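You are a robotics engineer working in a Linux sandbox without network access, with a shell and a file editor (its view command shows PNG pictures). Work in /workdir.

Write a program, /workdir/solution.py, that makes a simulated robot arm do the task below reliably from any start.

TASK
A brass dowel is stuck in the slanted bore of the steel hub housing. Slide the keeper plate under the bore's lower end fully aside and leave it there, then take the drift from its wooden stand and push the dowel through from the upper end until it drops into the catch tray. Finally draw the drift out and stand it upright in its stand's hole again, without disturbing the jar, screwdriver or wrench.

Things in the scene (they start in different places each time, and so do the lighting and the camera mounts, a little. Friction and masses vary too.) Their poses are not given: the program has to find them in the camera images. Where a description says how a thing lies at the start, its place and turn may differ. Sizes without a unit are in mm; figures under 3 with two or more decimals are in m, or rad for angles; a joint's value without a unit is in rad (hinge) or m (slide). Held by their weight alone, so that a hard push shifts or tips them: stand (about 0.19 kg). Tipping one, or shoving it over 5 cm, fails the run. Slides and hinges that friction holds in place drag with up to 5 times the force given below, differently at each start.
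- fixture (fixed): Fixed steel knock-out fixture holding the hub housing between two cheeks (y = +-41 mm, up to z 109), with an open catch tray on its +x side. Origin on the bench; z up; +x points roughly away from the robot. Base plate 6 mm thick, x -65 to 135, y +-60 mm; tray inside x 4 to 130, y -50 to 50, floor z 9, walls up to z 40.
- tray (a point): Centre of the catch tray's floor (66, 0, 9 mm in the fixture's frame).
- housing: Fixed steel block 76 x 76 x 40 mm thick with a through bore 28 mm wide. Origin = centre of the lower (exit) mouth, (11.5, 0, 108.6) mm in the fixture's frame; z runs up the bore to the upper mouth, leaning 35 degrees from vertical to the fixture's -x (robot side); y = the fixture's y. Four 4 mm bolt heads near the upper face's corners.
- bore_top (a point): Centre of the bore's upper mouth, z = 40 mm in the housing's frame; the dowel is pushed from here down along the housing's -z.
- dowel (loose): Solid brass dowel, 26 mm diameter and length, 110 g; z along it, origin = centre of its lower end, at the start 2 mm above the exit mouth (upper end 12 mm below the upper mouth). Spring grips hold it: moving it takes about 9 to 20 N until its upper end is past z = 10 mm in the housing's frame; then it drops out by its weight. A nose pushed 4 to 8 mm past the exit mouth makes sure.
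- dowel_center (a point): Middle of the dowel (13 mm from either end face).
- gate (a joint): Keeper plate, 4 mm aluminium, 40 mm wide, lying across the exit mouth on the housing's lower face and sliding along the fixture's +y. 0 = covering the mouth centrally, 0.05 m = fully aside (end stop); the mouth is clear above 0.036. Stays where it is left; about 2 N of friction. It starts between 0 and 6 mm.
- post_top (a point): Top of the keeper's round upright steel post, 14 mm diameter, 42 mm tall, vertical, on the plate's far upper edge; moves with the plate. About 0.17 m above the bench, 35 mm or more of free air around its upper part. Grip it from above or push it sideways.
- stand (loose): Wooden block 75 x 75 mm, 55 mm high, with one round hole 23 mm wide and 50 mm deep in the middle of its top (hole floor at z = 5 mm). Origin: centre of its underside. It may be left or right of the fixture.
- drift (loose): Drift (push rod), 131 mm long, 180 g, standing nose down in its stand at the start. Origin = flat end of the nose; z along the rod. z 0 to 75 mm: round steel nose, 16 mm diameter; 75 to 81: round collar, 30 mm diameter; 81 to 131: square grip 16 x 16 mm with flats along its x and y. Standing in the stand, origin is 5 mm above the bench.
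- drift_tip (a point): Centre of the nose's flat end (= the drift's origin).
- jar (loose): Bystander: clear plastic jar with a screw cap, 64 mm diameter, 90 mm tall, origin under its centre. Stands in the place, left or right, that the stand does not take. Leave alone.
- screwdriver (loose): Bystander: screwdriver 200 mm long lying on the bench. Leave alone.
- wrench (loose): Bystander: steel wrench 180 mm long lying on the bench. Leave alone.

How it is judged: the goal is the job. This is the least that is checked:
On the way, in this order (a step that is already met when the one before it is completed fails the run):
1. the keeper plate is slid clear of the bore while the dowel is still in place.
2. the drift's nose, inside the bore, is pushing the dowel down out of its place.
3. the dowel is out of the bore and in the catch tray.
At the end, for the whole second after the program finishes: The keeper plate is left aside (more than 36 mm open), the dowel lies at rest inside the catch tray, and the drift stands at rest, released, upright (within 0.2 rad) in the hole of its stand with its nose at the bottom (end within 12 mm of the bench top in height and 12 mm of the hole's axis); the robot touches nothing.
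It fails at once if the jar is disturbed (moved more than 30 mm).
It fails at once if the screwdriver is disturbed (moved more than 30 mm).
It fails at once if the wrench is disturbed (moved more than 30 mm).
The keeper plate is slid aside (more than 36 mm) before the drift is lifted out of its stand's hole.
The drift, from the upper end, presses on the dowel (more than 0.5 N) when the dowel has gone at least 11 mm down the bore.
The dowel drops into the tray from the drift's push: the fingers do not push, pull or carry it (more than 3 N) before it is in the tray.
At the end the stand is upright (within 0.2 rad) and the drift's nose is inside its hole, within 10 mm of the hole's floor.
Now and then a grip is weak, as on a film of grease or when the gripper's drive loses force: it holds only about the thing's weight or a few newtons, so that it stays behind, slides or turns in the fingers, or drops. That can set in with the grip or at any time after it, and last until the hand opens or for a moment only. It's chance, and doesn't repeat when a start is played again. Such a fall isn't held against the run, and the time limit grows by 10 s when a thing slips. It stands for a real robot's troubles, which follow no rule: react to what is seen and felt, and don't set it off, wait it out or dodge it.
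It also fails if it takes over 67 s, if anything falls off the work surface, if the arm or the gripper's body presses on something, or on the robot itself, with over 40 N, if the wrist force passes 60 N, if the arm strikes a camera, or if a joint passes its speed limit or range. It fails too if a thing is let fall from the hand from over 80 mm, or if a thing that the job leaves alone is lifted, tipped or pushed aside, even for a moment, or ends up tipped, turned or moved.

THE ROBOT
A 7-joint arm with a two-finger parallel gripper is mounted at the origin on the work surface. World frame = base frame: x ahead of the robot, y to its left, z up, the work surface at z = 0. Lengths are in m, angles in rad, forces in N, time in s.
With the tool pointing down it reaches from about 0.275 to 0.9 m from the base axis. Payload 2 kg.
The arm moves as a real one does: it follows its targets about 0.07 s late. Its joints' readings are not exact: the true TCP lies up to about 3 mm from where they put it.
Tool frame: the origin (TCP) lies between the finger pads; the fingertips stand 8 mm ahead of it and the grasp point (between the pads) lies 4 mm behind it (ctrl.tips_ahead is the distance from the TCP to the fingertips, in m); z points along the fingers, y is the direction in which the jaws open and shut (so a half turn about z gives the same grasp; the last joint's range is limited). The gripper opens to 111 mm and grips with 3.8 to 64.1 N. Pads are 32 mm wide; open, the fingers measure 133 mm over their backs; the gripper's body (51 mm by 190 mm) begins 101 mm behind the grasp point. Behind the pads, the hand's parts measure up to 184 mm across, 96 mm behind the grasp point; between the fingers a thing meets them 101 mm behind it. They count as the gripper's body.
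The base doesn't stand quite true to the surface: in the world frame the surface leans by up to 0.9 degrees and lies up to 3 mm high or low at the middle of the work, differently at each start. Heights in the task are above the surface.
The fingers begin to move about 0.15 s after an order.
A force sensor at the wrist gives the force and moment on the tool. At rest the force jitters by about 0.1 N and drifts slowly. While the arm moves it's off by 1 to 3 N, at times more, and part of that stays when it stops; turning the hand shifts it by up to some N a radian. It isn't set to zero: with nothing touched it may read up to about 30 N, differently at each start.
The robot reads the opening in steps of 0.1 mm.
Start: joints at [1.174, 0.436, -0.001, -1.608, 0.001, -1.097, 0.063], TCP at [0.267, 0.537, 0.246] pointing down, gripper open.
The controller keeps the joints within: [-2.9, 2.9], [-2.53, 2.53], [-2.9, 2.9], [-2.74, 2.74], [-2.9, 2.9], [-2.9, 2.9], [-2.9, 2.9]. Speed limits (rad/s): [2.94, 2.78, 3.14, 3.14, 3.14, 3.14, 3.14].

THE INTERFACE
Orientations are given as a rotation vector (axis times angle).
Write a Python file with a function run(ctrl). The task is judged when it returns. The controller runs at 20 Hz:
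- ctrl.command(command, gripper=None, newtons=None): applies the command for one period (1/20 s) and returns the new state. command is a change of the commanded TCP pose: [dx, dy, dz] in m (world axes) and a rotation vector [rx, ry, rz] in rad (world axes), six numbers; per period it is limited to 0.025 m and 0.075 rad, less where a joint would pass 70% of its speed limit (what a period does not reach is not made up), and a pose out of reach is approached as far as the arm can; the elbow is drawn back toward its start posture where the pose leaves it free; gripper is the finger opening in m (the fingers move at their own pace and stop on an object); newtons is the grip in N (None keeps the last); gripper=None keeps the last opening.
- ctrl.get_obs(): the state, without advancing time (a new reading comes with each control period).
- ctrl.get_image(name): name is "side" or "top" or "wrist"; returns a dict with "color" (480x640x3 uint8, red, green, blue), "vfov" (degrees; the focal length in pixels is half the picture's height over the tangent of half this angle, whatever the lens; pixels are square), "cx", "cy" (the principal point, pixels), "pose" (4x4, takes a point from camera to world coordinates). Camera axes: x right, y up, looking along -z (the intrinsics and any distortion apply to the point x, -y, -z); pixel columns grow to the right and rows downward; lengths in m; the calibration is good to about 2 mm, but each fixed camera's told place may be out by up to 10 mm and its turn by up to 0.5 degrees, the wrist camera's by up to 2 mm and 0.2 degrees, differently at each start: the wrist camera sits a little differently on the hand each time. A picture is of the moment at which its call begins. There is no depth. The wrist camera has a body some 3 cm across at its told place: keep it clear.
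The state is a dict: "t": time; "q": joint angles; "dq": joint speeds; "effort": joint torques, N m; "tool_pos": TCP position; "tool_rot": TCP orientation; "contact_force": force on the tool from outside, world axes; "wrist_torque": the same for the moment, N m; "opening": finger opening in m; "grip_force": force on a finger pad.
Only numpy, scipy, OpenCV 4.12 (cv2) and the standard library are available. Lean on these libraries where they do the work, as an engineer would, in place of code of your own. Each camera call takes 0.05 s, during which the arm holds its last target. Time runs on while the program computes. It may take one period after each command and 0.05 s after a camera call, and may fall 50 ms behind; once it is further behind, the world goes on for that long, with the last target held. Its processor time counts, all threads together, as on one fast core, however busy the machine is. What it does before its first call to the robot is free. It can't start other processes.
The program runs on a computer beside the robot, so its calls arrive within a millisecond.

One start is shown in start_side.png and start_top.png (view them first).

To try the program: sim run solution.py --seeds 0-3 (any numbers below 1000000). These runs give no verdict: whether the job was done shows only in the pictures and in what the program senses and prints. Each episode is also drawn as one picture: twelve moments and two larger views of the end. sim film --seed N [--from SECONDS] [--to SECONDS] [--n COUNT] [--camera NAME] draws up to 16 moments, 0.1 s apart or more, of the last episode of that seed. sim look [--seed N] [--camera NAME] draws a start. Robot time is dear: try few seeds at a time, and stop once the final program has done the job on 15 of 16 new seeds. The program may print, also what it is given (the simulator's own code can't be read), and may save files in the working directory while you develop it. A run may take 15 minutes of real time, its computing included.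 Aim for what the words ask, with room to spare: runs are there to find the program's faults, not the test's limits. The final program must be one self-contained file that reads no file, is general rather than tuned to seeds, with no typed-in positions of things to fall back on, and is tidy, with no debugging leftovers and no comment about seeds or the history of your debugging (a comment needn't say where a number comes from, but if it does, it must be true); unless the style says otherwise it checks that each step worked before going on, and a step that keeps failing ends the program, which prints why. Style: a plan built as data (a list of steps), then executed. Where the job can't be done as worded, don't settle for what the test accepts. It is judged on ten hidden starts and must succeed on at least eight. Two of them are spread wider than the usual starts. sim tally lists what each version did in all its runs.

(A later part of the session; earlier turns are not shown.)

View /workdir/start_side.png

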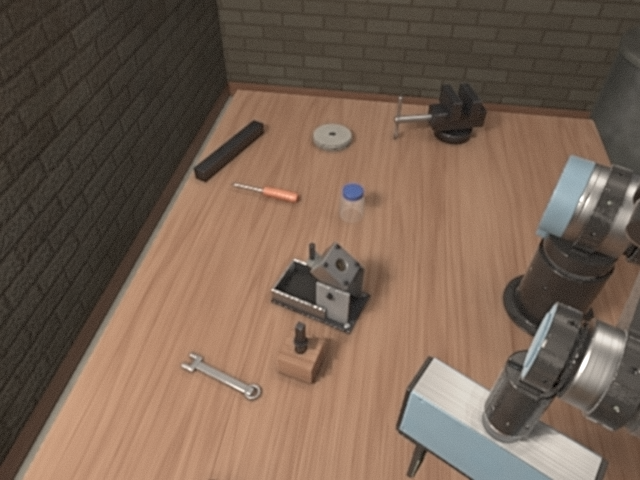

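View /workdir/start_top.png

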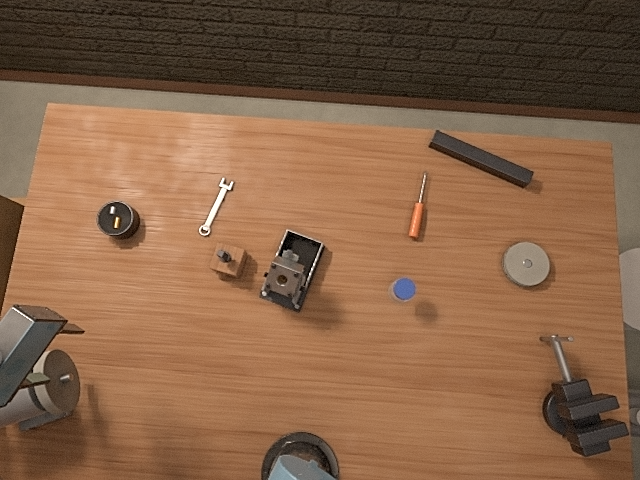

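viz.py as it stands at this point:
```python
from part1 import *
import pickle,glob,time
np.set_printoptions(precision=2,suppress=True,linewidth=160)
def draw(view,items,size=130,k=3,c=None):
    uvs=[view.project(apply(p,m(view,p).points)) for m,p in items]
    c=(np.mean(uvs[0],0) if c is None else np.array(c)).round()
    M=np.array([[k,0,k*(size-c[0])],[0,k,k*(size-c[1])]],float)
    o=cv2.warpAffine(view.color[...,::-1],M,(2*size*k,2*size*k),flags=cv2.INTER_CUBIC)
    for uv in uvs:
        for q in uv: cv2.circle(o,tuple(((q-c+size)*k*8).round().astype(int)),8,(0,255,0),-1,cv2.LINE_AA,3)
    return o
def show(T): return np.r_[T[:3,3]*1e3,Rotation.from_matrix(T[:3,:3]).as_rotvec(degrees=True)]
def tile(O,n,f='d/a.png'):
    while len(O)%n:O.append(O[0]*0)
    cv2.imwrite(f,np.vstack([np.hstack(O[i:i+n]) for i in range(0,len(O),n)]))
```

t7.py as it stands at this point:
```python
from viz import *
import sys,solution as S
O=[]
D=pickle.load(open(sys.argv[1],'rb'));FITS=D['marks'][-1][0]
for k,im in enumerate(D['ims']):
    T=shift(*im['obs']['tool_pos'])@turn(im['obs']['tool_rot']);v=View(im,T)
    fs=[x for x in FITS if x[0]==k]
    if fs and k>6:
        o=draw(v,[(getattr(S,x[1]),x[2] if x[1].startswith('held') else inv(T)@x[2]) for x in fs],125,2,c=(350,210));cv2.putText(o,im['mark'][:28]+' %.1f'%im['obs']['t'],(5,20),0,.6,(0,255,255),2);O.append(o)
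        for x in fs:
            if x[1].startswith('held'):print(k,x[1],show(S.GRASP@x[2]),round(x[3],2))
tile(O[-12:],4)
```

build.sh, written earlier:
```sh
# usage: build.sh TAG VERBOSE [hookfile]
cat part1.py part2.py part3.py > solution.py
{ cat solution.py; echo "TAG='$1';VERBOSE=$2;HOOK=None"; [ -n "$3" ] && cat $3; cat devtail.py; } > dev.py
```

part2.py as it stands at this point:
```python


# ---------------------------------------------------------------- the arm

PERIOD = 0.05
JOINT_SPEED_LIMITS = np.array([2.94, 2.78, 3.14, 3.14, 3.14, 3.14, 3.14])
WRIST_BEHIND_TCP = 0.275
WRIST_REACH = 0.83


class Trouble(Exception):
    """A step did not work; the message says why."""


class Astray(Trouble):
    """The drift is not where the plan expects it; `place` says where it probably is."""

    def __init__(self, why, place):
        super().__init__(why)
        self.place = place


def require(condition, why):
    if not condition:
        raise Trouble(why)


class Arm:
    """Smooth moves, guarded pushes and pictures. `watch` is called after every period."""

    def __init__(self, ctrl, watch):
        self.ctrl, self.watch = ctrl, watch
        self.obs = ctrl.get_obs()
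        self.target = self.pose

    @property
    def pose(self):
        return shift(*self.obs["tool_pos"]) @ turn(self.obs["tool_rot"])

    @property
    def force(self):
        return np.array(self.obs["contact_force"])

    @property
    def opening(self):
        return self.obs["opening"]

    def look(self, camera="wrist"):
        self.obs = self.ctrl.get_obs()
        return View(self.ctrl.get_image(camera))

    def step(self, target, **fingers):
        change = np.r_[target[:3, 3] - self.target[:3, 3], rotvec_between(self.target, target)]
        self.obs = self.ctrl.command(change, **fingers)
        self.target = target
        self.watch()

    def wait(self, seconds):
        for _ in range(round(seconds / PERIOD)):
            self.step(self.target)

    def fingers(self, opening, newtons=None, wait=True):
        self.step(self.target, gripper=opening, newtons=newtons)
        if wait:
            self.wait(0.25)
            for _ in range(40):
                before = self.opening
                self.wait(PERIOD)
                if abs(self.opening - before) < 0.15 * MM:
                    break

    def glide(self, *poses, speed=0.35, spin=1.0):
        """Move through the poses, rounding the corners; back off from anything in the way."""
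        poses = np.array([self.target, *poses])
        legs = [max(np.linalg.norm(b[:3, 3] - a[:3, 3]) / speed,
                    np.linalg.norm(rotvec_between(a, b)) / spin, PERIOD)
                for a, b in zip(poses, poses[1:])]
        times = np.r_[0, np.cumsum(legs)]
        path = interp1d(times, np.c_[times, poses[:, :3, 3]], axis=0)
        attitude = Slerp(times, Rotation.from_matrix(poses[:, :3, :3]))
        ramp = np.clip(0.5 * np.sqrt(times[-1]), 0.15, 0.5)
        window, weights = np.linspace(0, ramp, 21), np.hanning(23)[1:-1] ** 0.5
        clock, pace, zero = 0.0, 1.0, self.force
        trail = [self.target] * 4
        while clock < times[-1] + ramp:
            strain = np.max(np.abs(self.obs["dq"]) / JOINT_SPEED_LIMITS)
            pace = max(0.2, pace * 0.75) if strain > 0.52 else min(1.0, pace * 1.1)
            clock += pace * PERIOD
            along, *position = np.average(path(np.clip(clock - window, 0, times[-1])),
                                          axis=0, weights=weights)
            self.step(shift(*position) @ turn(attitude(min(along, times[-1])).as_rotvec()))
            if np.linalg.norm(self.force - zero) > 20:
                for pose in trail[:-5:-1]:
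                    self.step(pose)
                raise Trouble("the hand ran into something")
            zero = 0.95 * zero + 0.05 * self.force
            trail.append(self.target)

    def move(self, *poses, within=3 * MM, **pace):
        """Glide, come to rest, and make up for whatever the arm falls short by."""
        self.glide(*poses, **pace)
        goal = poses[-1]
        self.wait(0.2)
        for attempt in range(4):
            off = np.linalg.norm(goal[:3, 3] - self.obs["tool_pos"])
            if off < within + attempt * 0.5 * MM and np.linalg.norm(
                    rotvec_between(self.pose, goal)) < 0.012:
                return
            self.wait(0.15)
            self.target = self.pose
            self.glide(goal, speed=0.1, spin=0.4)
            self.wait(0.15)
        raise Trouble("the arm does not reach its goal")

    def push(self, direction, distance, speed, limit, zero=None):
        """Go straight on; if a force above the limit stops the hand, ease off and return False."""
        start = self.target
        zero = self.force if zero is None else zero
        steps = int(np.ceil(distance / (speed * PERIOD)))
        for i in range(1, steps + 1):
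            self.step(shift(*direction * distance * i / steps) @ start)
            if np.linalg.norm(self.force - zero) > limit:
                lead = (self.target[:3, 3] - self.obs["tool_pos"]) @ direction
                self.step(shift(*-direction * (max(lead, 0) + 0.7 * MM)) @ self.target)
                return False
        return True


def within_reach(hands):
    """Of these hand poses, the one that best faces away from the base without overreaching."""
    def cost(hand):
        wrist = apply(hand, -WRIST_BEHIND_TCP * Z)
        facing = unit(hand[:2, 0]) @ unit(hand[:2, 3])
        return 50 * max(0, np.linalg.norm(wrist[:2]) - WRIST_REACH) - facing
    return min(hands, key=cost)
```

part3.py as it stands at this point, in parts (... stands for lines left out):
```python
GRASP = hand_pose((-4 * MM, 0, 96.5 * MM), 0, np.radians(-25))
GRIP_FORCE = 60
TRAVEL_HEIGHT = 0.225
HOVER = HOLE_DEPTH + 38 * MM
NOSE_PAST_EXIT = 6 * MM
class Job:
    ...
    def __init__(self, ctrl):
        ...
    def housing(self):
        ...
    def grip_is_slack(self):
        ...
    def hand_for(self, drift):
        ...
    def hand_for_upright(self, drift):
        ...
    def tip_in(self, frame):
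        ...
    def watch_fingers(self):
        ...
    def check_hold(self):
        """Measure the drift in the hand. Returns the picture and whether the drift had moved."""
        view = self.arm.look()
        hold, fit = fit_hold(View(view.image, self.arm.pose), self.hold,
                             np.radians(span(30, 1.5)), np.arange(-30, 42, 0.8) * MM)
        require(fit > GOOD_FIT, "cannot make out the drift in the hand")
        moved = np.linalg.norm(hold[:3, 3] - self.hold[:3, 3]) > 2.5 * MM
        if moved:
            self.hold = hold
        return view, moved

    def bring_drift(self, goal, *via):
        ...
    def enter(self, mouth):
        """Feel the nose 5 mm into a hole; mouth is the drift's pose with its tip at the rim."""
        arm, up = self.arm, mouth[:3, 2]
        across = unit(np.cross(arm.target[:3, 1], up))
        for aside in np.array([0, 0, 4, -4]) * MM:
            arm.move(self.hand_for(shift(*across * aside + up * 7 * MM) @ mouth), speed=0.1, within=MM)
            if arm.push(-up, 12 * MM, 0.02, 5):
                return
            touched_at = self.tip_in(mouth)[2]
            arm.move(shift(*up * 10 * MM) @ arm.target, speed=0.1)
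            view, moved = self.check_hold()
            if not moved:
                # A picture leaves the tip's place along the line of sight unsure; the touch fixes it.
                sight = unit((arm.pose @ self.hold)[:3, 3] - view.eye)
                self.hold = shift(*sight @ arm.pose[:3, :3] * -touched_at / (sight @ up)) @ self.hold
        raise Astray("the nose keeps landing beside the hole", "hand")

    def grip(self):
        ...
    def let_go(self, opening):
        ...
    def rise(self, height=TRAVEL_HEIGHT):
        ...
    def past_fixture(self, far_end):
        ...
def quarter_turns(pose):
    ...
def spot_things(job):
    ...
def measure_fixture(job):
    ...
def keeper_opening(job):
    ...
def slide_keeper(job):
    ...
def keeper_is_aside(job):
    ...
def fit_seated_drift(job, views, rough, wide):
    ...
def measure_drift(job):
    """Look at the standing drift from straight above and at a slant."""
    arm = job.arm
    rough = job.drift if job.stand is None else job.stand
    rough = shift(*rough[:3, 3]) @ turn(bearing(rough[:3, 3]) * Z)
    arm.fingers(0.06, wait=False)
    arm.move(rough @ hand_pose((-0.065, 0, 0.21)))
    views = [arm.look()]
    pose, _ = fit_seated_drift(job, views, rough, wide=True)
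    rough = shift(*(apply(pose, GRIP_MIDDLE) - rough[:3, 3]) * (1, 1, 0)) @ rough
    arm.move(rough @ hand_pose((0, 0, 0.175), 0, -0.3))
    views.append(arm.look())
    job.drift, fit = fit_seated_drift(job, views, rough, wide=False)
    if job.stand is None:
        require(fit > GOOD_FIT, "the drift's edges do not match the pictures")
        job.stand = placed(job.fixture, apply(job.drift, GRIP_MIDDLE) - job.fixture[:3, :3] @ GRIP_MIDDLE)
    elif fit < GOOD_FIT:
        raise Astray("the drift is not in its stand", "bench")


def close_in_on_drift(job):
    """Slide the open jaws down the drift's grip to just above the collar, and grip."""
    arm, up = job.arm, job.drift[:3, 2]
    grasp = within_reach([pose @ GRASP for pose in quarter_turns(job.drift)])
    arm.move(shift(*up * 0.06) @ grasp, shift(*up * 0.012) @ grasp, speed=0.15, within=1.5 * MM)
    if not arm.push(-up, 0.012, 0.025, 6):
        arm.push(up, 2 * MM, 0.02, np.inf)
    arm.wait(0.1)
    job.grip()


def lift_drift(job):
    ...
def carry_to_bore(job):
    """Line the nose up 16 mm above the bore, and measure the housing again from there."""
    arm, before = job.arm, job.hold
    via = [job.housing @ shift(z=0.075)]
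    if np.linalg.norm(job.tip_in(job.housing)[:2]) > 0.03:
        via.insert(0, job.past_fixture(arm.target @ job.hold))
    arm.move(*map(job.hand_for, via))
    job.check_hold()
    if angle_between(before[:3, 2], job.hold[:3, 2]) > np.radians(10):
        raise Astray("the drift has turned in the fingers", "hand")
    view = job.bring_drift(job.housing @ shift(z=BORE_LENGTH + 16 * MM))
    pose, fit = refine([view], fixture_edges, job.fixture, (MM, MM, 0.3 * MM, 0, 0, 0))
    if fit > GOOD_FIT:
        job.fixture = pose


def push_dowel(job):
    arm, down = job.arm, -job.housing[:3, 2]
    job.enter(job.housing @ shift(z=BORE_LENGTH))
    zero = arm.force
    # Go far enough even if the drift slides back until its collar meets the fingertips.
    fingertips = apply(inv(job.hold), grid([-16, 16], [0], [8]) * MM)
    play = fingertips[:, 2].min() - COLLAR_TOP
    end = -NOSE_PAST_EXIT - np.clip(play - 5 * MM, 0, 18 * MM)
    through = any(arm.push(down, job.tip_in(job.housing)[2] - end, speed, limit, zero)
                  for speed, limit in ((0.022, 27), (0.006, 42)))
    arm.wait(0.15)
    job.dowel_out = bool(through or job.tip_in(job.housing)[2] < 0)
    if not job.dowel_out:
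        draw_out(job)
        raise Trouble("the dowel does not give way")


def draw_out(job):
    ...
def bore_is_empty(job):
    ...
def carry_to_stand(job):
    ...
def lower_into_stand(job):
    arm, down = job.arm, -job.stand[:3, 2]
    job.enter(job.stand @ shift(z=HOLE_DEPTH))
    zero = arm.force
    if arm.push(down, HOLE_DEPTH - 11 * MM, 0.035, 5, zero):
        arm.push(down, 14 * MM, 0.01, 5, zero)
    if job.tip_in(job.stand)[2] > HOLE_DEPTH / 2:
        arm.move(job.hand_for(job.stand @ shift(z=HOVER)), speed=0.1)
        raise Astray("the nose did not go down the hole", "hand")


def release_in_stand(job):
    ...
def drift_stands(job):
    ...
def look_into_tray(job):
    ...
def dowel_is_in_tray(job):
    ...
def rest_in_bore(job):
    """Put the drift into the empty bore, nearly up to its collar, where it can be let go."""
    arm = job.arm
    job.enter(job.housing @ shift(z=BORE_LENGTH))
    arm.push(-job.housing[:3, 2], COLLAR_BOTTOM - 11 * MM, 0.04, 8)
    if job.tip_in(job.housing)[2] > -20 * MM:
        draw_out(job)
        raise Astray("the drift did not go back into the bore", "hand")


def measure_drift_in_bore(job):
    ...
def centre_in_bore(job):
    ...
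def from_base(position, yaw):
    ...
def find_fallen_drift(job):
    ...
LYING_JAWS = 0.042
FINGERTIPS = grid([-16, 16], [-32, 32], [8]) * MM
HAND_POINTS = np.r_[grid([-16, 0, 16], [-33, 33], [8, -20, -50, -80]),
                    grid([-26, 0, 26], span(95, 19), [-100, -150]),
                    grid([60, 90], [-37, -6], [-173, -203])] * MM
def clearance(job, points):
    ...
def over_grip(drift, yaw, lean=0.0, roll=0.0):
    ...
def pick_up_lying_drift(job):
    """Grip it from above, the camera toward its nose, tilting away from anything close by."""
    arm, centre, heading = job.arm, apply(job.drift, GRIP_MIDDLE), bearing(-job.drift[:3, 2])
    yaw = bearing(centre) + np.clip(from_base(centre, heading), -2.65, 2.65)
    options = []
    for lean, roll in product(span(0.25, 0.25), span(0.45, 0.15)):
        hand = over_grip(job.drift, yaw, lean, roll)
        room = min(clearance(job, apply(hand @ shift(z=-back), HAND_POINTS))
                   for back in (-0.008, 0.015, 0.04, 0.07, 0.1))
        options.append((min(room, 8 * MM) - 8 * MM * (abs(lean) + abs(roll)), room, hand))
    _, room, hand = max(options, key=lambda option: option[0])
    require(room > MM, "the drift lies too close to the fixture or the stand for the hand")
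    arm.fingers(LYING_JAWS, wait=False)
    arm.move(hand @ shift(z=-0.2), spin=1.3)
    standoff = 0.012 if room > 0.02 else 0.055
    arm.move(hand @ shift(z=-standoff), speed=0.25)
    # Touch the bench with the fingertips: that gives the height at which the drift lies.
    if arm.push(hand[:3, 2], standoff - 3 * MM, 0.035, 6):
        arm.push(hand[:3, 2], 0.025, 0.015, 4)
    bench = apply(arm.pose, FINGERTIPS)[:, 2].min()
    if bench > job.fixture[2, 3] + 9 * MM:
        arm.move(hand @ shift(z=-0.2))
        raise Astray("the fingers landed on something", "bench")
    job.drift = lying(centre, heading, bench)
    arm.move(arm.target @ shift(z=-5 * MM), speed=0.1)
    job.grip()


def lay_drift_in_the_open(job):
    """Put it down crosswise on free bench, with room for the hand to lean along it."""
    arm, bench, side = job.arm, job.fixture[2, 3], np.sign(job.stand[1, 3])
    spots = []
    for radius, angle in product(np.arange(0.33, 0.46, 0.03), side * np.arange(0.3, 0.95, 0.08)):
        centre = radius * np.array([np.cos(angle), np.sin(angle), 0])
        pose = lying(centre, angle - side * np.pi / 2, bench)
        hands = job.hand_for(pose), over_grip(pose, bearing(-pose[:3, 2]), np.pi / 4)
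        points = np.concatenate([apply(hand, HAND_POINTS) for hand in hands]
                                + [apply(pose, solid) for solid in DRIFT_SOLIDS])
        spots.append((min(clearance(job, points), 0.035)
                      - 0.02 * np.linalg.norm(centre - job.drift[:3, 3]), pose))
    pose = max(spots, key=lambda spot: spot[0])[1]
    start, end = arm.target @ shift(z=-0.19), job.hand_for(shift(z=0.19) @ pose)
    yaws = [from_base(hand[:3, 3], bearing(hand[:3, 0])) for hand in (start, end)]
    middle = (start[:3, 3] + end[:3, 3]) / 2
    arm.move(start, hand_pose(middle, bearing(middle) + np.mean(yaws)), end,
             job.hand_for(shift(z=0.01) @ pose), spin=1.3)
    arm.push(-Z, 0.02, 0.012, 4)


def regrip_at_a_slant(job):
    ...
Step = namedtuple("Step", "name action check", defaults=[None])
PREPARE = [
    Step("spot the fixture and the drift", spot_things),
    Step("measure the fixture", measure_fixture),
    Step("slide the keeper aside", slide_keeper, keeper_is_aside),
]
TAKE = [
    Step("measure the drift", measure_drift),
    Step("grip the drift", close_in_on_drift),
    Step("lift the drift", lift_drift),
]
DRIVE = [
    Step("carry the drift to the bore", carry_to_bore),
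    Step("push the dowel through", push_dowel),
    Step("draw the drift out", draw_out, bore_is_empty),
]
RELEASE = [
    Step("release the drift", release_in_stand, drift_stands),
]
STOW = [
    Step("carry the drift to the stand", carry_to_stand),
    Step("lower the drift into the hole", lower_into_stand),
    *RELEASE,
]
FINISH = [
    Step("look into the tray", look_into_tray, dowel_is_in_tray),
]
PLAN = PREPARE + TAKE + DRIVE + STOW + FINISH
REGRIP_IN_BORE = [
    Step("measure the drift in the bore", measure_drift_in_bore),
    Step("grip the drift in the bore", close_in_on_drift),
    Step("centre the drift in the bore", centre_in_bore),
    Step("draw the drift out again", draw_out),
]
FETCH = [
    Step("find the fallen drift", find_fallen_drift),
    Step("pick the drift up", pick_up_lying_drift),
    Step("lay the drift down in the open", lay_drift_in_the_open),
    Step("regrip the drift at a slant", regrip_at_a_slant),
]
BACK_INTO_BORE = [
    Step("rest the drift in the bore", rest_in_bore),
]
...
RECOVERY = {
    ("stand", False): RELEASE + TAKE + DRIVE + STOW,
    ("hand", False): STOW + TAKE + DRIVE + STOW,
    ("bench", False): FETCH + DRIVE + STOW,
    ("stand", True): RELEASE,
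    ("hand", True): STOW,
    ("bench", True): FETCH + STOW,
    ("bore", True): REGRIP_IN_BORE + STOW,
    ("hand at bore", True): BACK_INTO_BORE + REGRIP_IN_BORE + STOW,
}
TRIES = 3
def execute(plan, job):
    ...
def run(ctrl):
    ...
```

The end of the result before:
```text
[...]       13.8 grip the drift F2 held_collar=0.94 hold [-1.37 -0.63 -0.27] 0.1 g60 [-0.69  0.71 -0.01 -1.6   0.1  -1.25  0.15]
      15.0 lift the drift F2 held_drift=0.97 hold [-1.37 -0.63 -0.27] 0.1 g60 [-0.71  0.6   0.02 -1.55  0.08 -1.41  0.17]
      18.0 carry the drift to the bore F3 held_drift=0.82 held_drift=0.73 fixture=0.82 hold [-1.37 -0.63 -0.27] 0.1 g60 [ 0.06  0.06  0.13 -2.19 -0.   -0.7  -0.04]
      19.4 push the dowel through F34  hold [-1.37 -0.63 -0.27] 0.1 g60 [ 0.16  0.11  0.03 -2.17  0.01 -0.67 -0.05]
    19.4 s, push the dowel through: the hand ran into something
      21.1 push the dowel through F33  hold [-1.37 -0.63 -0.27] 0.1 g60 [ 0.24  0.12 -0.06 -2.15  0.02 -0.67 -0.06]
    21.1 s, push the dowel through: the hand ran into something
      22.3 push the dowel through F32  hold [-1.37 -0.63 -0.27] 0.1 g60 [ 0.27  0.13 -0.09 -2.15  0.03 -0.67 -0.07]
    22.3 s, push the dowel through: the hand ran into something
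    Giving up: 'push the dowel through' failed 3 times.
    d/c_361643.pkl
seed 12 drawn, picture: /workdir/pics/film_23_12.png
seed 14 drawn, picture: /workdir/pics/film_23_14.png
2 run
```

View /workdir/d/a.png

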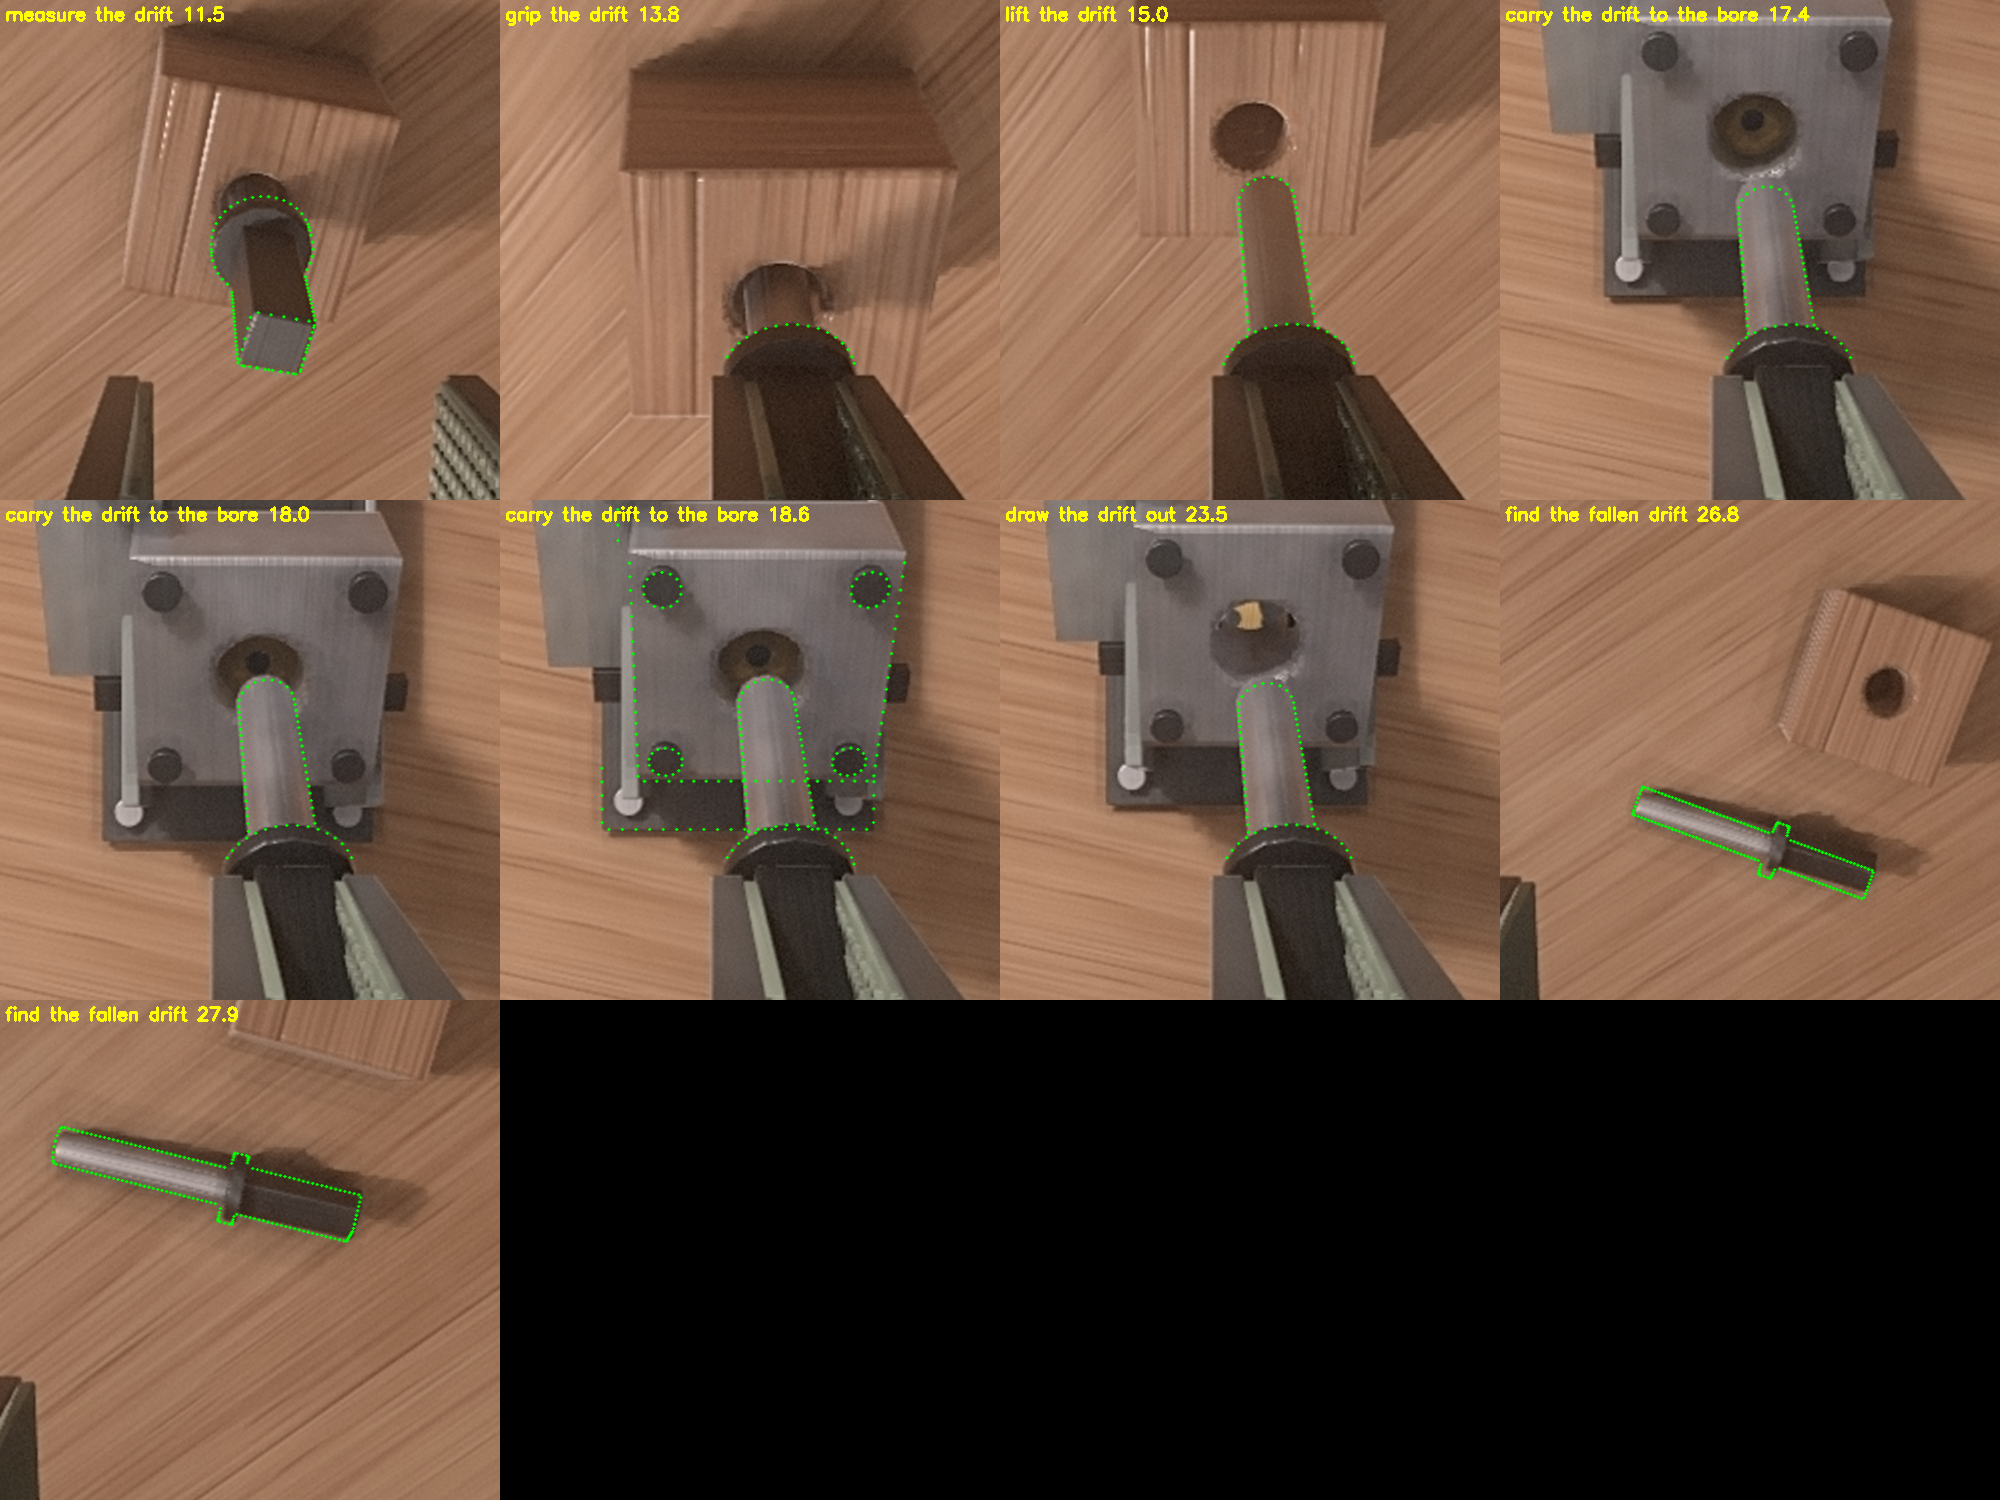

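```bash
cd /workdir; cat > t8.py <<'E'
from viz import *
import sys,solution as S
D=pickle.load(open(sys.argv[1],'rb'));a,b=float(sys.argv[2]),float(sys.argv[3]);L=D['log'];F=D['marks'][-1][1]
fr={'H':F@HOUSING,'F':F,'S':D['marks'][-1][2]}[sys.argv[4]];f0=None
for o,c,k in L:
    if a<o['t']<b:
        if f0 is None:f0=o['contact_force']
        T=shift(*o['tool_pos'])@turn(o['tool_rot'])
        print(round(o['t'],2),'tcp',(inv(fr)@T)[:3,3]*1e3,'tip',(inv(fr)@T@inv(S.GRASP))[:3,3]*1e3,'cmd',c[:3]@fr[:3,:3]*1e3,'F',(o['contact_force']-f0)@fr[:3,:3],round(o['opening']*1e3,1),round(o['grip_force']))
E
python3 t8.py d/c_361643.pkl 18.3 19.6 H; echo; python3 t8.py d/c_335539.pkl 32.2 33.4 F;python3 t7.py d/c_361643.pkl
```

View /workdir/d/a.png

```text
18.35 tcp [ -0.74   0.01 149.49] tip [ 3.96 -0.06 53.02] cmd [-0.08  0.1  -2.13] F [0. 0. 0.] 15.7 60
18.4 tcp [ -1.27   0.19 146.27] tip [ 3.3   0.16 49.8 ] cmd [-0.01  0.02 -0.35] F [ 0.24 -0.22 -1.35] 15.7 60
18.45 tcp [ -2.63   0.5  144.15] tip [ 1.55  0.53 47.66] cmd [0. 0. 0.] F [ 0.25 -0.15 -1.34] 15.7 60
18.5 tcp [ -3.6    0.65 143.29] tip [ 0.31  0.7  46.79] cmd [0. 0. 0.] F [ 0.24  0.39 -0.85] 15.7 60
18.55 tcp [ -3.64   0.61 143.25] tip [ 0.26  0.66 46.74] cmd [0. 0. 0.] F [ 0.03  0.46 -0.73] 15.7 60
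18.6 tcp [ -3.25   0.47 143.5 ] tip [ 0.74  0.5  47.  ] cmd [0. 0. 0.] F [ 0.11  0.28 -0.39] 15.7 60
18.65 tcp [ -2.84   0.32 143.73] tip [ 1.25  0.32 47.23] cmd [ 0. -0. -1.] F [ 0.06  0.36 -0.16] 15.7 60
18.7 tcp [ -2.16   0.27 143.65] tip [ 2.12  0.25 47.16] cmd [-0.  0. -1.] F [ 0.54 -0.05  0.25] 15.9 21
18.75 tcp [ -1.67   0.3  143.11] tip [ 2.74  0.28 46.63] cmd [ 0. -0. -1.] F [0.41 0.19 0.49] 15.7 60
18.8 tcp [ -1.55   0.35 142.16] tip [ 2.92  0.33 45.68] cmd [ 0. -0. -1.] F [ 0.46  0.29 -0.02] 15.7 60
18.85 tcp [ -1.66   0.38 141.  ] tip [ 2.77  0.37 44.52] cmd [-0.  0. -1.] F [ 0.3   0.48 -0.14] 15.7 60
18.9 tcp [ -1.93   0.41 139.77] tip [ 2.43  0.41 43.28] cmd [ 0. -0. -1.] F [ 0.11 -0.16 -0.63] 15.7 60
18.95 tcp [ -2.18   0.42 138.56] tip [ 2.11  0.43 42.08] cmd [-0.  0. -1.] F [ 0.1  -0.02 -0.55] 15.7 60
19.0 tcp [ -2.36   0.42 137.42] tip [ 1.88  0.43 40.93] cmd [ 0. -0. -1.] F [ 0.06 -0.   -0.17] 15.7 60
19.05 tcp [ -2.44   0.41 136.35] tip [ 1.79  0.43 39.86] cmd [ 0. -0. -1.] F [ 0.8  -0.01  0.89] 15.7 60
19.1 tcp [ -2.78   0.24 135.96] tip [ 1.25  0.24 39.46] cmd [-0.  0. -1.] F [ 6.67  1.82 33.04] 15.7 60
19.15 tcp [ -2.61   0.08 135.84] tip [ 1.33  0.08 39.33] cmd [-0.    0.    2.89] F [ 5.93  2.82 30.51] 15.7 60
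19.2 tcp [ -2.31   0.29 136.11] tip [ 1.75  0.29 39.61] cmd [-0.   0.   0.5] F [0.59 0.75 3.11] 15.7 60
19.25 tcp [ -2.17   0.39 136.61] tip [ 2.01  0.4  40.12] cmd [ 0.  -0.  -0.5] F [ 0.64  0.   -0.07] 15.7 60
19.3 tcp [ -2.26   0.4  136.82] tip [ 1.97  0.41 40.33] cmd [0. 0. 0.] F [ 0.32  0.06 -0.44] 15.7 60
19.35 tcp [ -2.44   0.44 137.01] tip [ 1.8   0.45 40.52] cmd [0. 0. 0.] F [-0.07  0.01 -0.17] 15.7 60
19.4 tcp [ -2.44   0.46 137.15] tip [ 1.82  0.47 40.66] cmd [0. 0. 0.] F [ 0.16  0.28 -0.09] 15.7 60
19.45 tcp [ -2.32   0.44 137.22] tip [ 1.97  0.45 40.73] cmd [-0.    0.    0.54] F [ 0.34  0.17 -0.21] 15.7 60
19.5 tcp [ -2.13   0.43 137.4 ] tip [ 2.21  0.44 40.92] cmd [-0.    0.    2.36] F [ 0.67  0.45 -0.54] 15.7 60
19.55 tcp [ -2.6    0.45 138.46] tip [ 1.59  0.47 41.97] cmd [ 0.  -0.   2.9] F [ 0.23  0.29 -0.65] 15.7 60

32.22 tcp [ -23.36 -272.93   20.34] tip [   6.28 -241.19  -65.92] cmd [-0.01  0.   -0.74] F [0. 0. 0.] 42.0 0
32.27 tcp [ -23.71 -272.86   19.38] tip [   5.86 -241.1   -66.91] cmd [-0.01  0.   -0.74] F [0.17 0.18 0.44] 42.0 0
32.32 tcp [ -23.71 -272.81   18.75] tip [   5.88 -241.04  -67.53] cmd [-0.01  0.   -0.74] F [0.04 0.12 0.16] 42.0 0
32.37 tcp [ -23.55 -272.86   18.25] tip [   6.1  -241.1   -68.01] cmd [-0.01  0.   -0.74] F [ 0.14  0.08 -0.1 ] 42.0 0
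32.42 tcp [ -23.43 -272.98   17.74] tip [   6.28 -241.23  -68.5 ] cmd [-0.01  0.   -0.74] F [0.23 0.64 0.12] 42.0 0
32.47 tcp [ -23.4  -273.09   17.14] tip [   6.34 -241.35  -69.1 ] cmd [-0.01  0.   -0.74] F [ 0.34  0.18 -0.12] 42.0 0
32.52 tcp [ -23.44 -273.13   16.44] tip [   6.3 -241.4  -69.8] cmd [-0.01  0.   -0.74] F [ 0.44  0.19 -0.3 ] 42.0 0
32.57 tcp [ -23.52 -273.11   15.67] tip [   6.21 -241.38  -70.58] cmd [-0.01  0.   -0.74] F [ 0.38  0.56 -0.15] 42.0 0
32.62 tcp [ -23.6  -273.07   14.86] tip [   6.1  -241.34  -71.39] cmd [-0.01  0.   -0.74] F [0.21 0.7  0.35] 42.0 0
32.67 tcp [ -23.69 -273.03   14.06] tip [   6.   -241.29  -72.2 ] cmd [-0.01  0.   -0.74] F [0.07 0.64 0.15] 42.0 0
32.72 tcp [ -23.75 -273.     13.27] tip [   5.93 -241.26  -72.99] cmd [-0.01  0.   -0.74] F [ 0.14  0.54 -0.09] 42.0 0
32.77 tcp [ -23.79 -272.99   12.5 ] tip [   5.88 -241.25  -73.76] cmd [-0.01  0.   -0.74] F [-0.1   0.52 -0.26] 42.0 0
32.82 tcp [ -23.82 -272.98   11.75] tip [   5.84 -241.24  -74.51] cmd [-0.01  0.   -0.74] F [0.41 0.2  0.27] 42.0 0
32.87 tcp [ -23.83 -272.97   11.01] tip [   5.83 -241.24  -75.25] cmd [-0.01  0.   -0.74] F [ 0.3   0.62 -0.  ] 42.0 0
32.92 tcp [ -23.85 -272.98   10.28] tip [   5.81 -241.24  -75.98] cmd [-0.01  0.   -0.74] F [0.22 0.44 0.01] 42.0 0
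32.97 tcp [ -23.86 -272.98    9.55] tip [   5.8  -241.24  -76.71] cmd [-0.01  0.   -0.74] F [-0.11  0.44 -0.  ] 42.0 0
33.02 tcp [ -23.87 -272.98    8.82] tip [   5.79 -241.24  -77.44] cmd [-0.01  0.   -0.74] F [-0.03  0.46 -0.01] 42.0 0
33.07 tcp [ -23.88 -272.99    8.19] tip [   5.77 -241.25  -78.07] cmd [-0.01  0.   -0.74] F [-3.22  3.87 30.57] 42.0 15
33.12 tcp [ -23.88 -273.04    8.12] tip [   5.74 -241.29  -78.15] cmd [ 0.04 -0.    2.39] F [-3.64  8.42 47.07] 42.0 24
33.17 tcp [ -23.92 -273.02    8.52] tip [   5.72 -241.3   -77.76] cmd [ 0.01 -0.    0.54] F [ 0.3   0.35 -0.67] 42.0 0
33.22 tcp [ -24.04 -273.03    9.08] tip [   5.6  -241.31  -77.2 ] cmd [-0.01  0.   -0.54] F [-0.16  0.33  0.33] 42.0 0
33.27 tcp [ -24.09 -273.02    9.21] tip [   5.55 -241.31  -77.06] cmd [0. 0. 0.] F [0.1  0.37 0.13] 42.0 0
33.32 tcp [ -24.12 -272.99    9.23] tip [   5.53 -241.26  -77.05] cmd [0. 0. 0.] F [ 0.3   0.46 -0.24] 42.0 0
33.37 tcp [ -24.21 -272.96    9.24] tip [   5.43 -241.23  -77.03] cmd [0. 0. 0.] F [-0.04  0.26 -0.04] 42.0 0
8 held_collar_edges [-1.37 -0.63 -0.27 -0.    0.08  0.  ] 0.94
9 held_drift_edges [-1.8  -0.63 -0.48 -0.    0.31  0.  ] 0.97
10 held_drift_edges [-3.37 -0.63 -0.48 -0.    1.16  0.  ] 0.82
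11 held_drift_edges [-1.94 -0.63 -0.14 -0.    0.39  0.  ] 0.73
```

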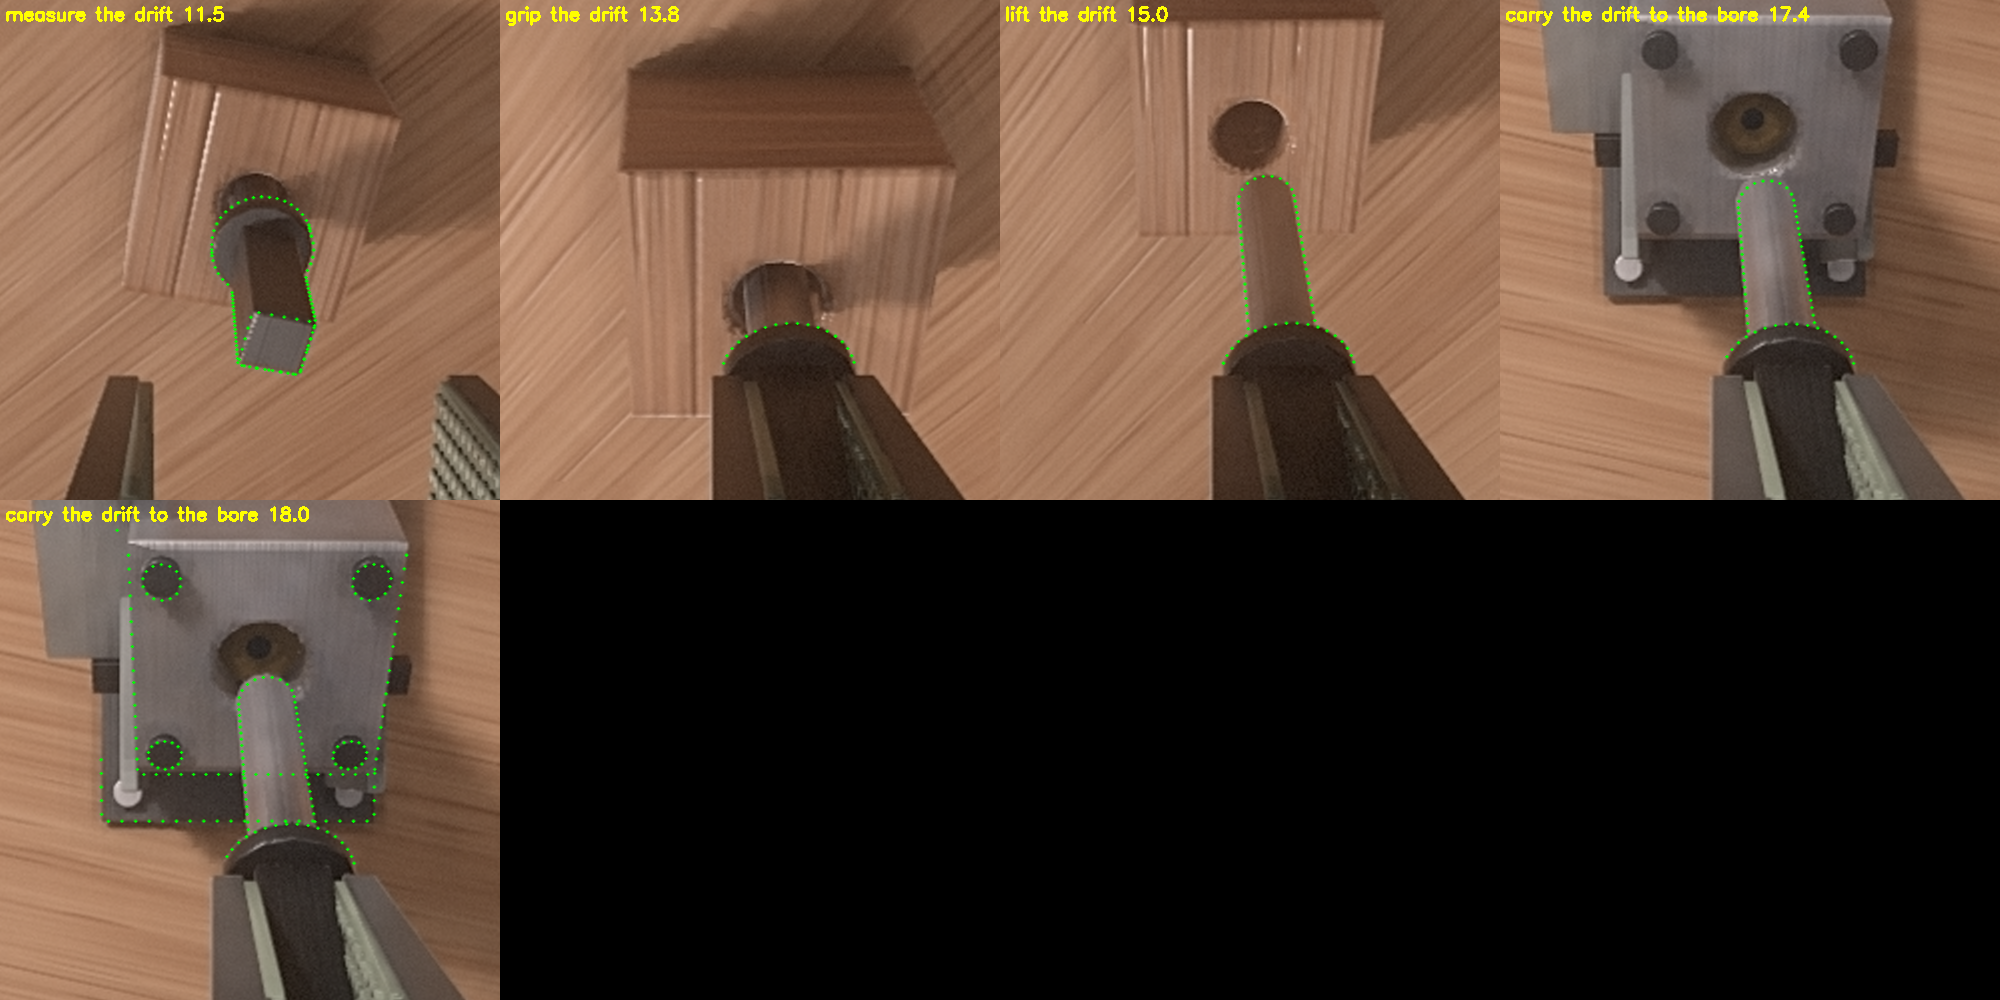

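```bash
cd /workdir; python3 - <<'E'
s=open('part2.py').read()
s=s.replace("@ self.target)\n                return False","@ self.target)\n                self.wait(0.15)\n                return False")
s=s.replace("np.sqrt(times[-1]), 0.15, 0.5)","np.sqrt(times[-1]), 0.25, 0.5)")
s=s.replace("                    self.step(pose)\n","                    self.step(pose)\n                self.wait(0.2)\n")
open('part2.py','w').write(s)
t=open('part3.py').read()
a=t.index('        view = self.arm.look()\n        hold, fit = fit_hold');b=t.index("        if moved:\n")
t=t[:a]+'''        view = self.arm.look()
        from_hand = View(view.image, self.arm.pose)
        hold, fit = fit_hold(from_hand, self.hold, np.radians(span(30, 1.5)),
                             np.arange(-30, 42, 0.8) * MM)
        require(fit > GOOD_FIT, "cannot make out the drift in the hand")
        # The collar shows more sharply than the tip, so a move of the tip alone must be larger.
        collars = from_hand.project(np.array([apply(h, COLLAR_TOP * Z) for h in (hold, self.hold)]))
        tolerance = 2 * MM if np.linalg.norm(collars[0] - collars[1]) > 1.5 else 6 * MM
        moved = np.linalg.norm(hold[:3, 3] - self.hold[:3, 3]) > tolerance
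'''+t[b:]
t=t.replace("arm.push(-up, 12 * MM, 0.02, 5)","arm.push(-up, 12 * MM, 0.015, 5)")
t=t.replace("((0.022, 27), (0.006, 42))","((0.02, 22), (0.005, 40))").replace("HOLE_DEPTH - 11 * MM, 0.035","HOLE_DEPTH - 11 * MM, 0.03").replace("arm.push(-up, 0.012, 0.025, 6)","arm.push(-up, 0.012, 0.02, 6)")
t=t.replace("COLLAR_BOTTOM - 11 * MM, 0.04, 8","COLLAR_BOTTOM - 13 * MM, 0.03, 8")
t=t.replace("standoff = 0.012 if room > 0.02 else 0.055","standoff = 0.004 if room > 0.02 else 0.055").replace("arm.push(hand[:3, 2], standoff - 3 * MM, 0.035, 6)","arm.push(hand[:3, 2], standoff + 3 * MM, 0.02, 6)").replace("0.025, 0.015, 4)","0.02, 0.007, 4)")
t=t.replace("arm.push(-Z, 0.02, 0.012, 4)","arm.push(-Z, 0.02, 0.01, 4)")
t=t.replace('''    arm, before = job.arm, job.hold
    via = [job.housing''','''    arm = job.arm
    via = [job.housing''').replace("if angle_between(before[:3, 2], job.hold[:3, 2]) > np.radians(10):","if angle_between(-Z, job.hold[:3, 2]) < np.radians(14):")
open('part3.py','w').write(t)
E
sh build.sh c 1 hook.py; sim run dev.py --seeds 12,14,15 | grep -v -E 'spot the|the fixture F|keeper aside F' | cut -c1-170
```

```text
seed 12: ran (46.33 s, 1.48 s of it while the program computed)
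  peaks (forces smoothed over 0.04 s; joint_speed as a share of its limit): {'wrist_N': 16.82, 'joint_speed': 0.55}
  printed:
      11.8 measure the drift F4 seated_drift=0.84 seated_drift=0.73 [-0.46  0.85  0.02 -1.06 -0.   -1.53  0.05]
      14.9 grip the drift F2 held_collar=0.89 hold [-1.37 -0.02 -0.57] 0.0 g60 [-0.36  0.93  0.06 -1.16 -0.28 -1.42 -0.5 ]
      16.2 lift the drift F4 held_drift=0.85 hold [-1.37 -0.02 -0.57] 0.0 g60 [-0.35  0.85  0.05 -1.09 -0.27 -1.56 -0.54]
      19.3 carry the drift to the bore F4 held_drift=0.94 held_drift=0.96 fixture=0.81 hold [-1.37 -0.02 -0.57] 0.0 g60 [ 0.56  0.04 -0.02 -2.23 -0.19 -0.74  0.85]
      23.1 push the dowel through F7  hold [-1.37 -0.02 -0.57] 0.0 g60 [ 0.62  0.2  -0.16 -2.21 -0.15 -0.58  0.76]
      24.5 draw the drift out F1 held_drift=0.96 hold [-1.37 -0.02 -0.57] 0.0 g60 [ 0.73  0.02 -0.17 -2.2  -0.18 -0.79  0.86]
       INJECT drop 25.43
      26.0 carry the drift to the stand F4  [-0.12  0.58 -0.21 -1.47  0.13 -1.38 -0.03]
    26.0 s, carry the drift to the stand: the drift fell out of the fingers
      29.1 find the fallen drift F7 drift_o=0.50 drift_o=0.73 [-0.01  0.1  -0.16 -2.09  0.02 -0.95  0.08]
      34.0 pick the drift up F22 held_collar=0.28 hold [90.77 -0.   45.71] -59.6 g60 [-0.12  0.55 -0.09 -2.27  0.15 -0.32 -0.64]
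      37.8 lay the drift down in the open F6  hold [90.77 -0.   45.71] -59.6 g60 [-0.18  0.58 -0.05 -2.16  0.07 -0.41 -1.56]
      41.0 regrip the drift at a slant F3 held_collar=0.39 held_drift=0.46 hold [19.05 -0.   -9.66] -14.7 g60 [-1.05  0.65  0.4  -2.02  0.61 -0.94 -2.42]
    41.0 s, regrip the drift at a slant: cannot make out the drift in the hand
      43.1 regrip the drift at a slant F2  [-0.98  0.66  0.31 -2.    0.65 -0.97 -2.47]
    43.1 s, regrip the drift at a slant: the fingers did not close on the drift's grip
      45.0 regrip the drift at a slant F0  [-0.95  0.66  0.27 -1.99  0.67 -0.98 -2.5 ]
    45.0 s, regrip the drift at a slant: the fingers did not close on the drift's grip
    Giving up: 'regrip the drift at a slant' failed 3 times.
    d/c_335539.pkl
seed 14: ran (63.46 s, 2.36 s of it while the program computed)
  peaks (forces smoothed over 0.04 s; joint_speed as a share of its limit): {'wrist_N': 28.47, 'joint_speed': 0.58}
  printed:
      13.5 measure the drift F4 seated_drift=0.91 seated_drift=0.85 [-0.58  0.57 -0.11 -1.62  0.07 -1.25 -0.01]
      16.0 grip the drift F2 held_collar=1.00 hold [-1.36 -0.66 -0.31] 0.1 g60 [-0.7   0.71 -0.   -1.6   0.09 -1.25  0.15]
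      17.2 lift the drift F2 held_drift=0.96 hold [-1.36 -0.66 -0.31] 0.1 g60 [-0.72  0.6   0.03 -1.55  0.07 -1.41  0.17]
      20.3 carry the drift to the bore F3 held_drift=0.85 held_drift=0.82 fixture=0.77 hold [-1.36 -0.66 -0.31] 0.1 g60 [ 0.07  0.06  0.12 -2.19 -0.   -0.7  -0.04]
      24.2 push the dowel through F7  hold [-1.36 -0.66 -0.31] 0.1 g60 [ 0.25  0.23 -0.07 -2.14  0.04 -0.58 -0.08]
      25.6 draw the drift out F2 held_drift=0.85 hold [-1.36 -0.66 -0.31] 0.1 g60 [ 0.3   0.05 -0.12 -2.14  0.02 -0.75 -0.06]
       INJECT drop 26.49
      27.1 carry the drift to the stand F3  [-0.31  0.51 -0.27 -1.65  0.15 -1.32 -0.17]
    27.1 s, carry the drift to the stand: the drift fell out of the fingers
      30.0 find the fallen drift F5 drift_o=0.55 drift_o=0.52 [-0.29  0.09 -0.24 -2.11  0.03 -0.94  0.08]
      36.0 pick the drift up F33 held_collar=0.24 hold [90.86 -0.   45.63] -59.6 g60 [-0.52  0.55 -0.09 -2.28  0.15 -0.32 -1.39]
      39.6 lay the drift down in the open F6  hold [90.86 -0.   45.63] -59.6 g60 [-0.26  0.56 -0.05 -2.23  0.09 -0.36 -1.57]
      45.4 regrip the drift at a slant F4 held_collar=0.21 held_drift=0.54 hold [24.18 -0.   -1.53] -18.6 g60 [-0.34  0.56  0.07 -1.51 -0.01 -1.82  0.02]
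      47.2 carry the drift to the stand F5 held_drift=0.53 hole=0.56 hold [24.18 -0.   -1.53] -18.6 g60 [-0.74  0.83  0.05 -1.27  0.07 -1.8   0.12]
      58.3 lower the drift into the hole F11 held_drift=0.60 held_drift=0.56 held_drift=0.56 hold [22.16 -0.36 -5.54] -18.6 g60 tip [3.45 0.03 0.41] [-0.79  0.91  0.16 -1
      59.8 release the drift F2 seated_drift=0.99 [-0.79  0.83  0.16 -1.27  0.02 -1.79  0.17]
      62.1 look into the tray F4  [ 0.    0.42  0.28 -1.66 -0.13 -1.05  0.09]
    Done: the keeper is aside, the dowel is in the tray and the drift is in its stand.
    d/c_361643.pkl
seed 15: ran (55.0 s, 2.0 s of it while the program computed)
  peaks (forces smoothed over 0.04 s; joint_speed as a share of its limit): {'wrist_N': 20.82, 'joint_speed': 0.57}
  printed:
      11.6 measure the drift F5 seated_drift=0.81 seated_drift=0.79 [-0.62  0.58 -0.07 -1.6   0.05 -1.26  0.02]
      14.3 grip the drift F2 held_collar=0.94 hold [-2.21  1.3  -0.68] 0.1 g60 [-0.58  0.72  0.   -1.63 -0.14 -1.2  -0.27]
      15.6 lift the drift F2 held_drift=0.71 hold [-2.21  1.3  -0.68] 0.1 g60 [-0.58  0.62 -0.   -1.57 -0.13 -1.36 -0.3 ]
      18.2 carry the drift to the bore F4 held_drift=0.86 held_drift=0.89 fixture=0.80 hold [-2.21  1.3  -0.68] 0.1 g60 [ 0.07  0.15 -0.01 -2.08 -0.06 -0.74  0.37]
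      22.0 push the dowel through F7  hold [-2.21  1.3  -0.68] 0.1 g60 [ 0.13  0.3  -0.1  -2.05 -0.01 -0.62  0.3 ]
      23.4 draw the drift out F2 held_drift=0.86 hold [-2.21  1.3  -0.68] 0.1 g60 [ 0.2   0.13 -0.13 -2.06 -0.03 -0.77  0.35]
       INJECT drop 24.35
      24.9 carry the drift to the stand F4  [-0.55  0.66 -0.19 -1.49  0.14 -1.42 -0.03]
    24.9 s, carry the drift to the stand: the drift fell out of the fingers
      28.1 find the fallen drift F4 drift_o=0.55 drift_o=0.54 [-0.47  0.12 -0.17 -2.08  0.02 -0.94  0.07]
      34.2 pick the drift up F25 held_collar=0.28 hold [90.85 -0.   45.67] -59.6 g60 [-0.63  0.57 -0.08 -2.24  0.13 -0.33 -1.34]
      38.0 lay the drift down in the open F7  hold [90.85 -0.   45.67] -59.6 g60 [-0.56  0.58 -0.07 -2.22  0.12 -0.35 -1.6 ]
      43.9 regrip the drift at a slant F5 held_collar=0.35 held_drift=0.59 hold [ 3.74 -0.   -7.85] -7.0 g60 [-0.71  0.45  0.05 -1.59  0.06 -1.66  0.1 ]
      45.6 carry the drift to the stand F3 held_drift=0.62 held_drift=0.68 hole=0.62 hold [17.75 -0.   -3.29] -14.9 g60 [-0.77  0.8   0.13 -1.29  0.01 -1.75  0.13]
      49.6 lower the drift into the hole F7  hold [17.75 -0.   -3.29] -14.9 g60 tip [ 0.08 -0.01  2.6 ] [-0.77  0.9   0.14 -1.33 -0.01 -1.61  0.13]
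      51.1 release the drift F3 seated_drift=0.94 [-0.78  0.81  0.14 -1.3   0.   -1.73  0.13]
      53.6 look into the tray F4  [-0.15  0.51  0.16 -1.53 -0.07 -1.1   0.27]
    Done: the keeper is aside, the dowel is in the tray and the drift is in its stand.
    d/c_370228.pkl
seed 12 drawn, picture: /workdir/pics/film_26_12.png
seed 14 drawn, picture: /workdir/pics/film_26_14.png
seed 15 drawn, picture: /workdir/pics/film_26_15.png
3 run
```

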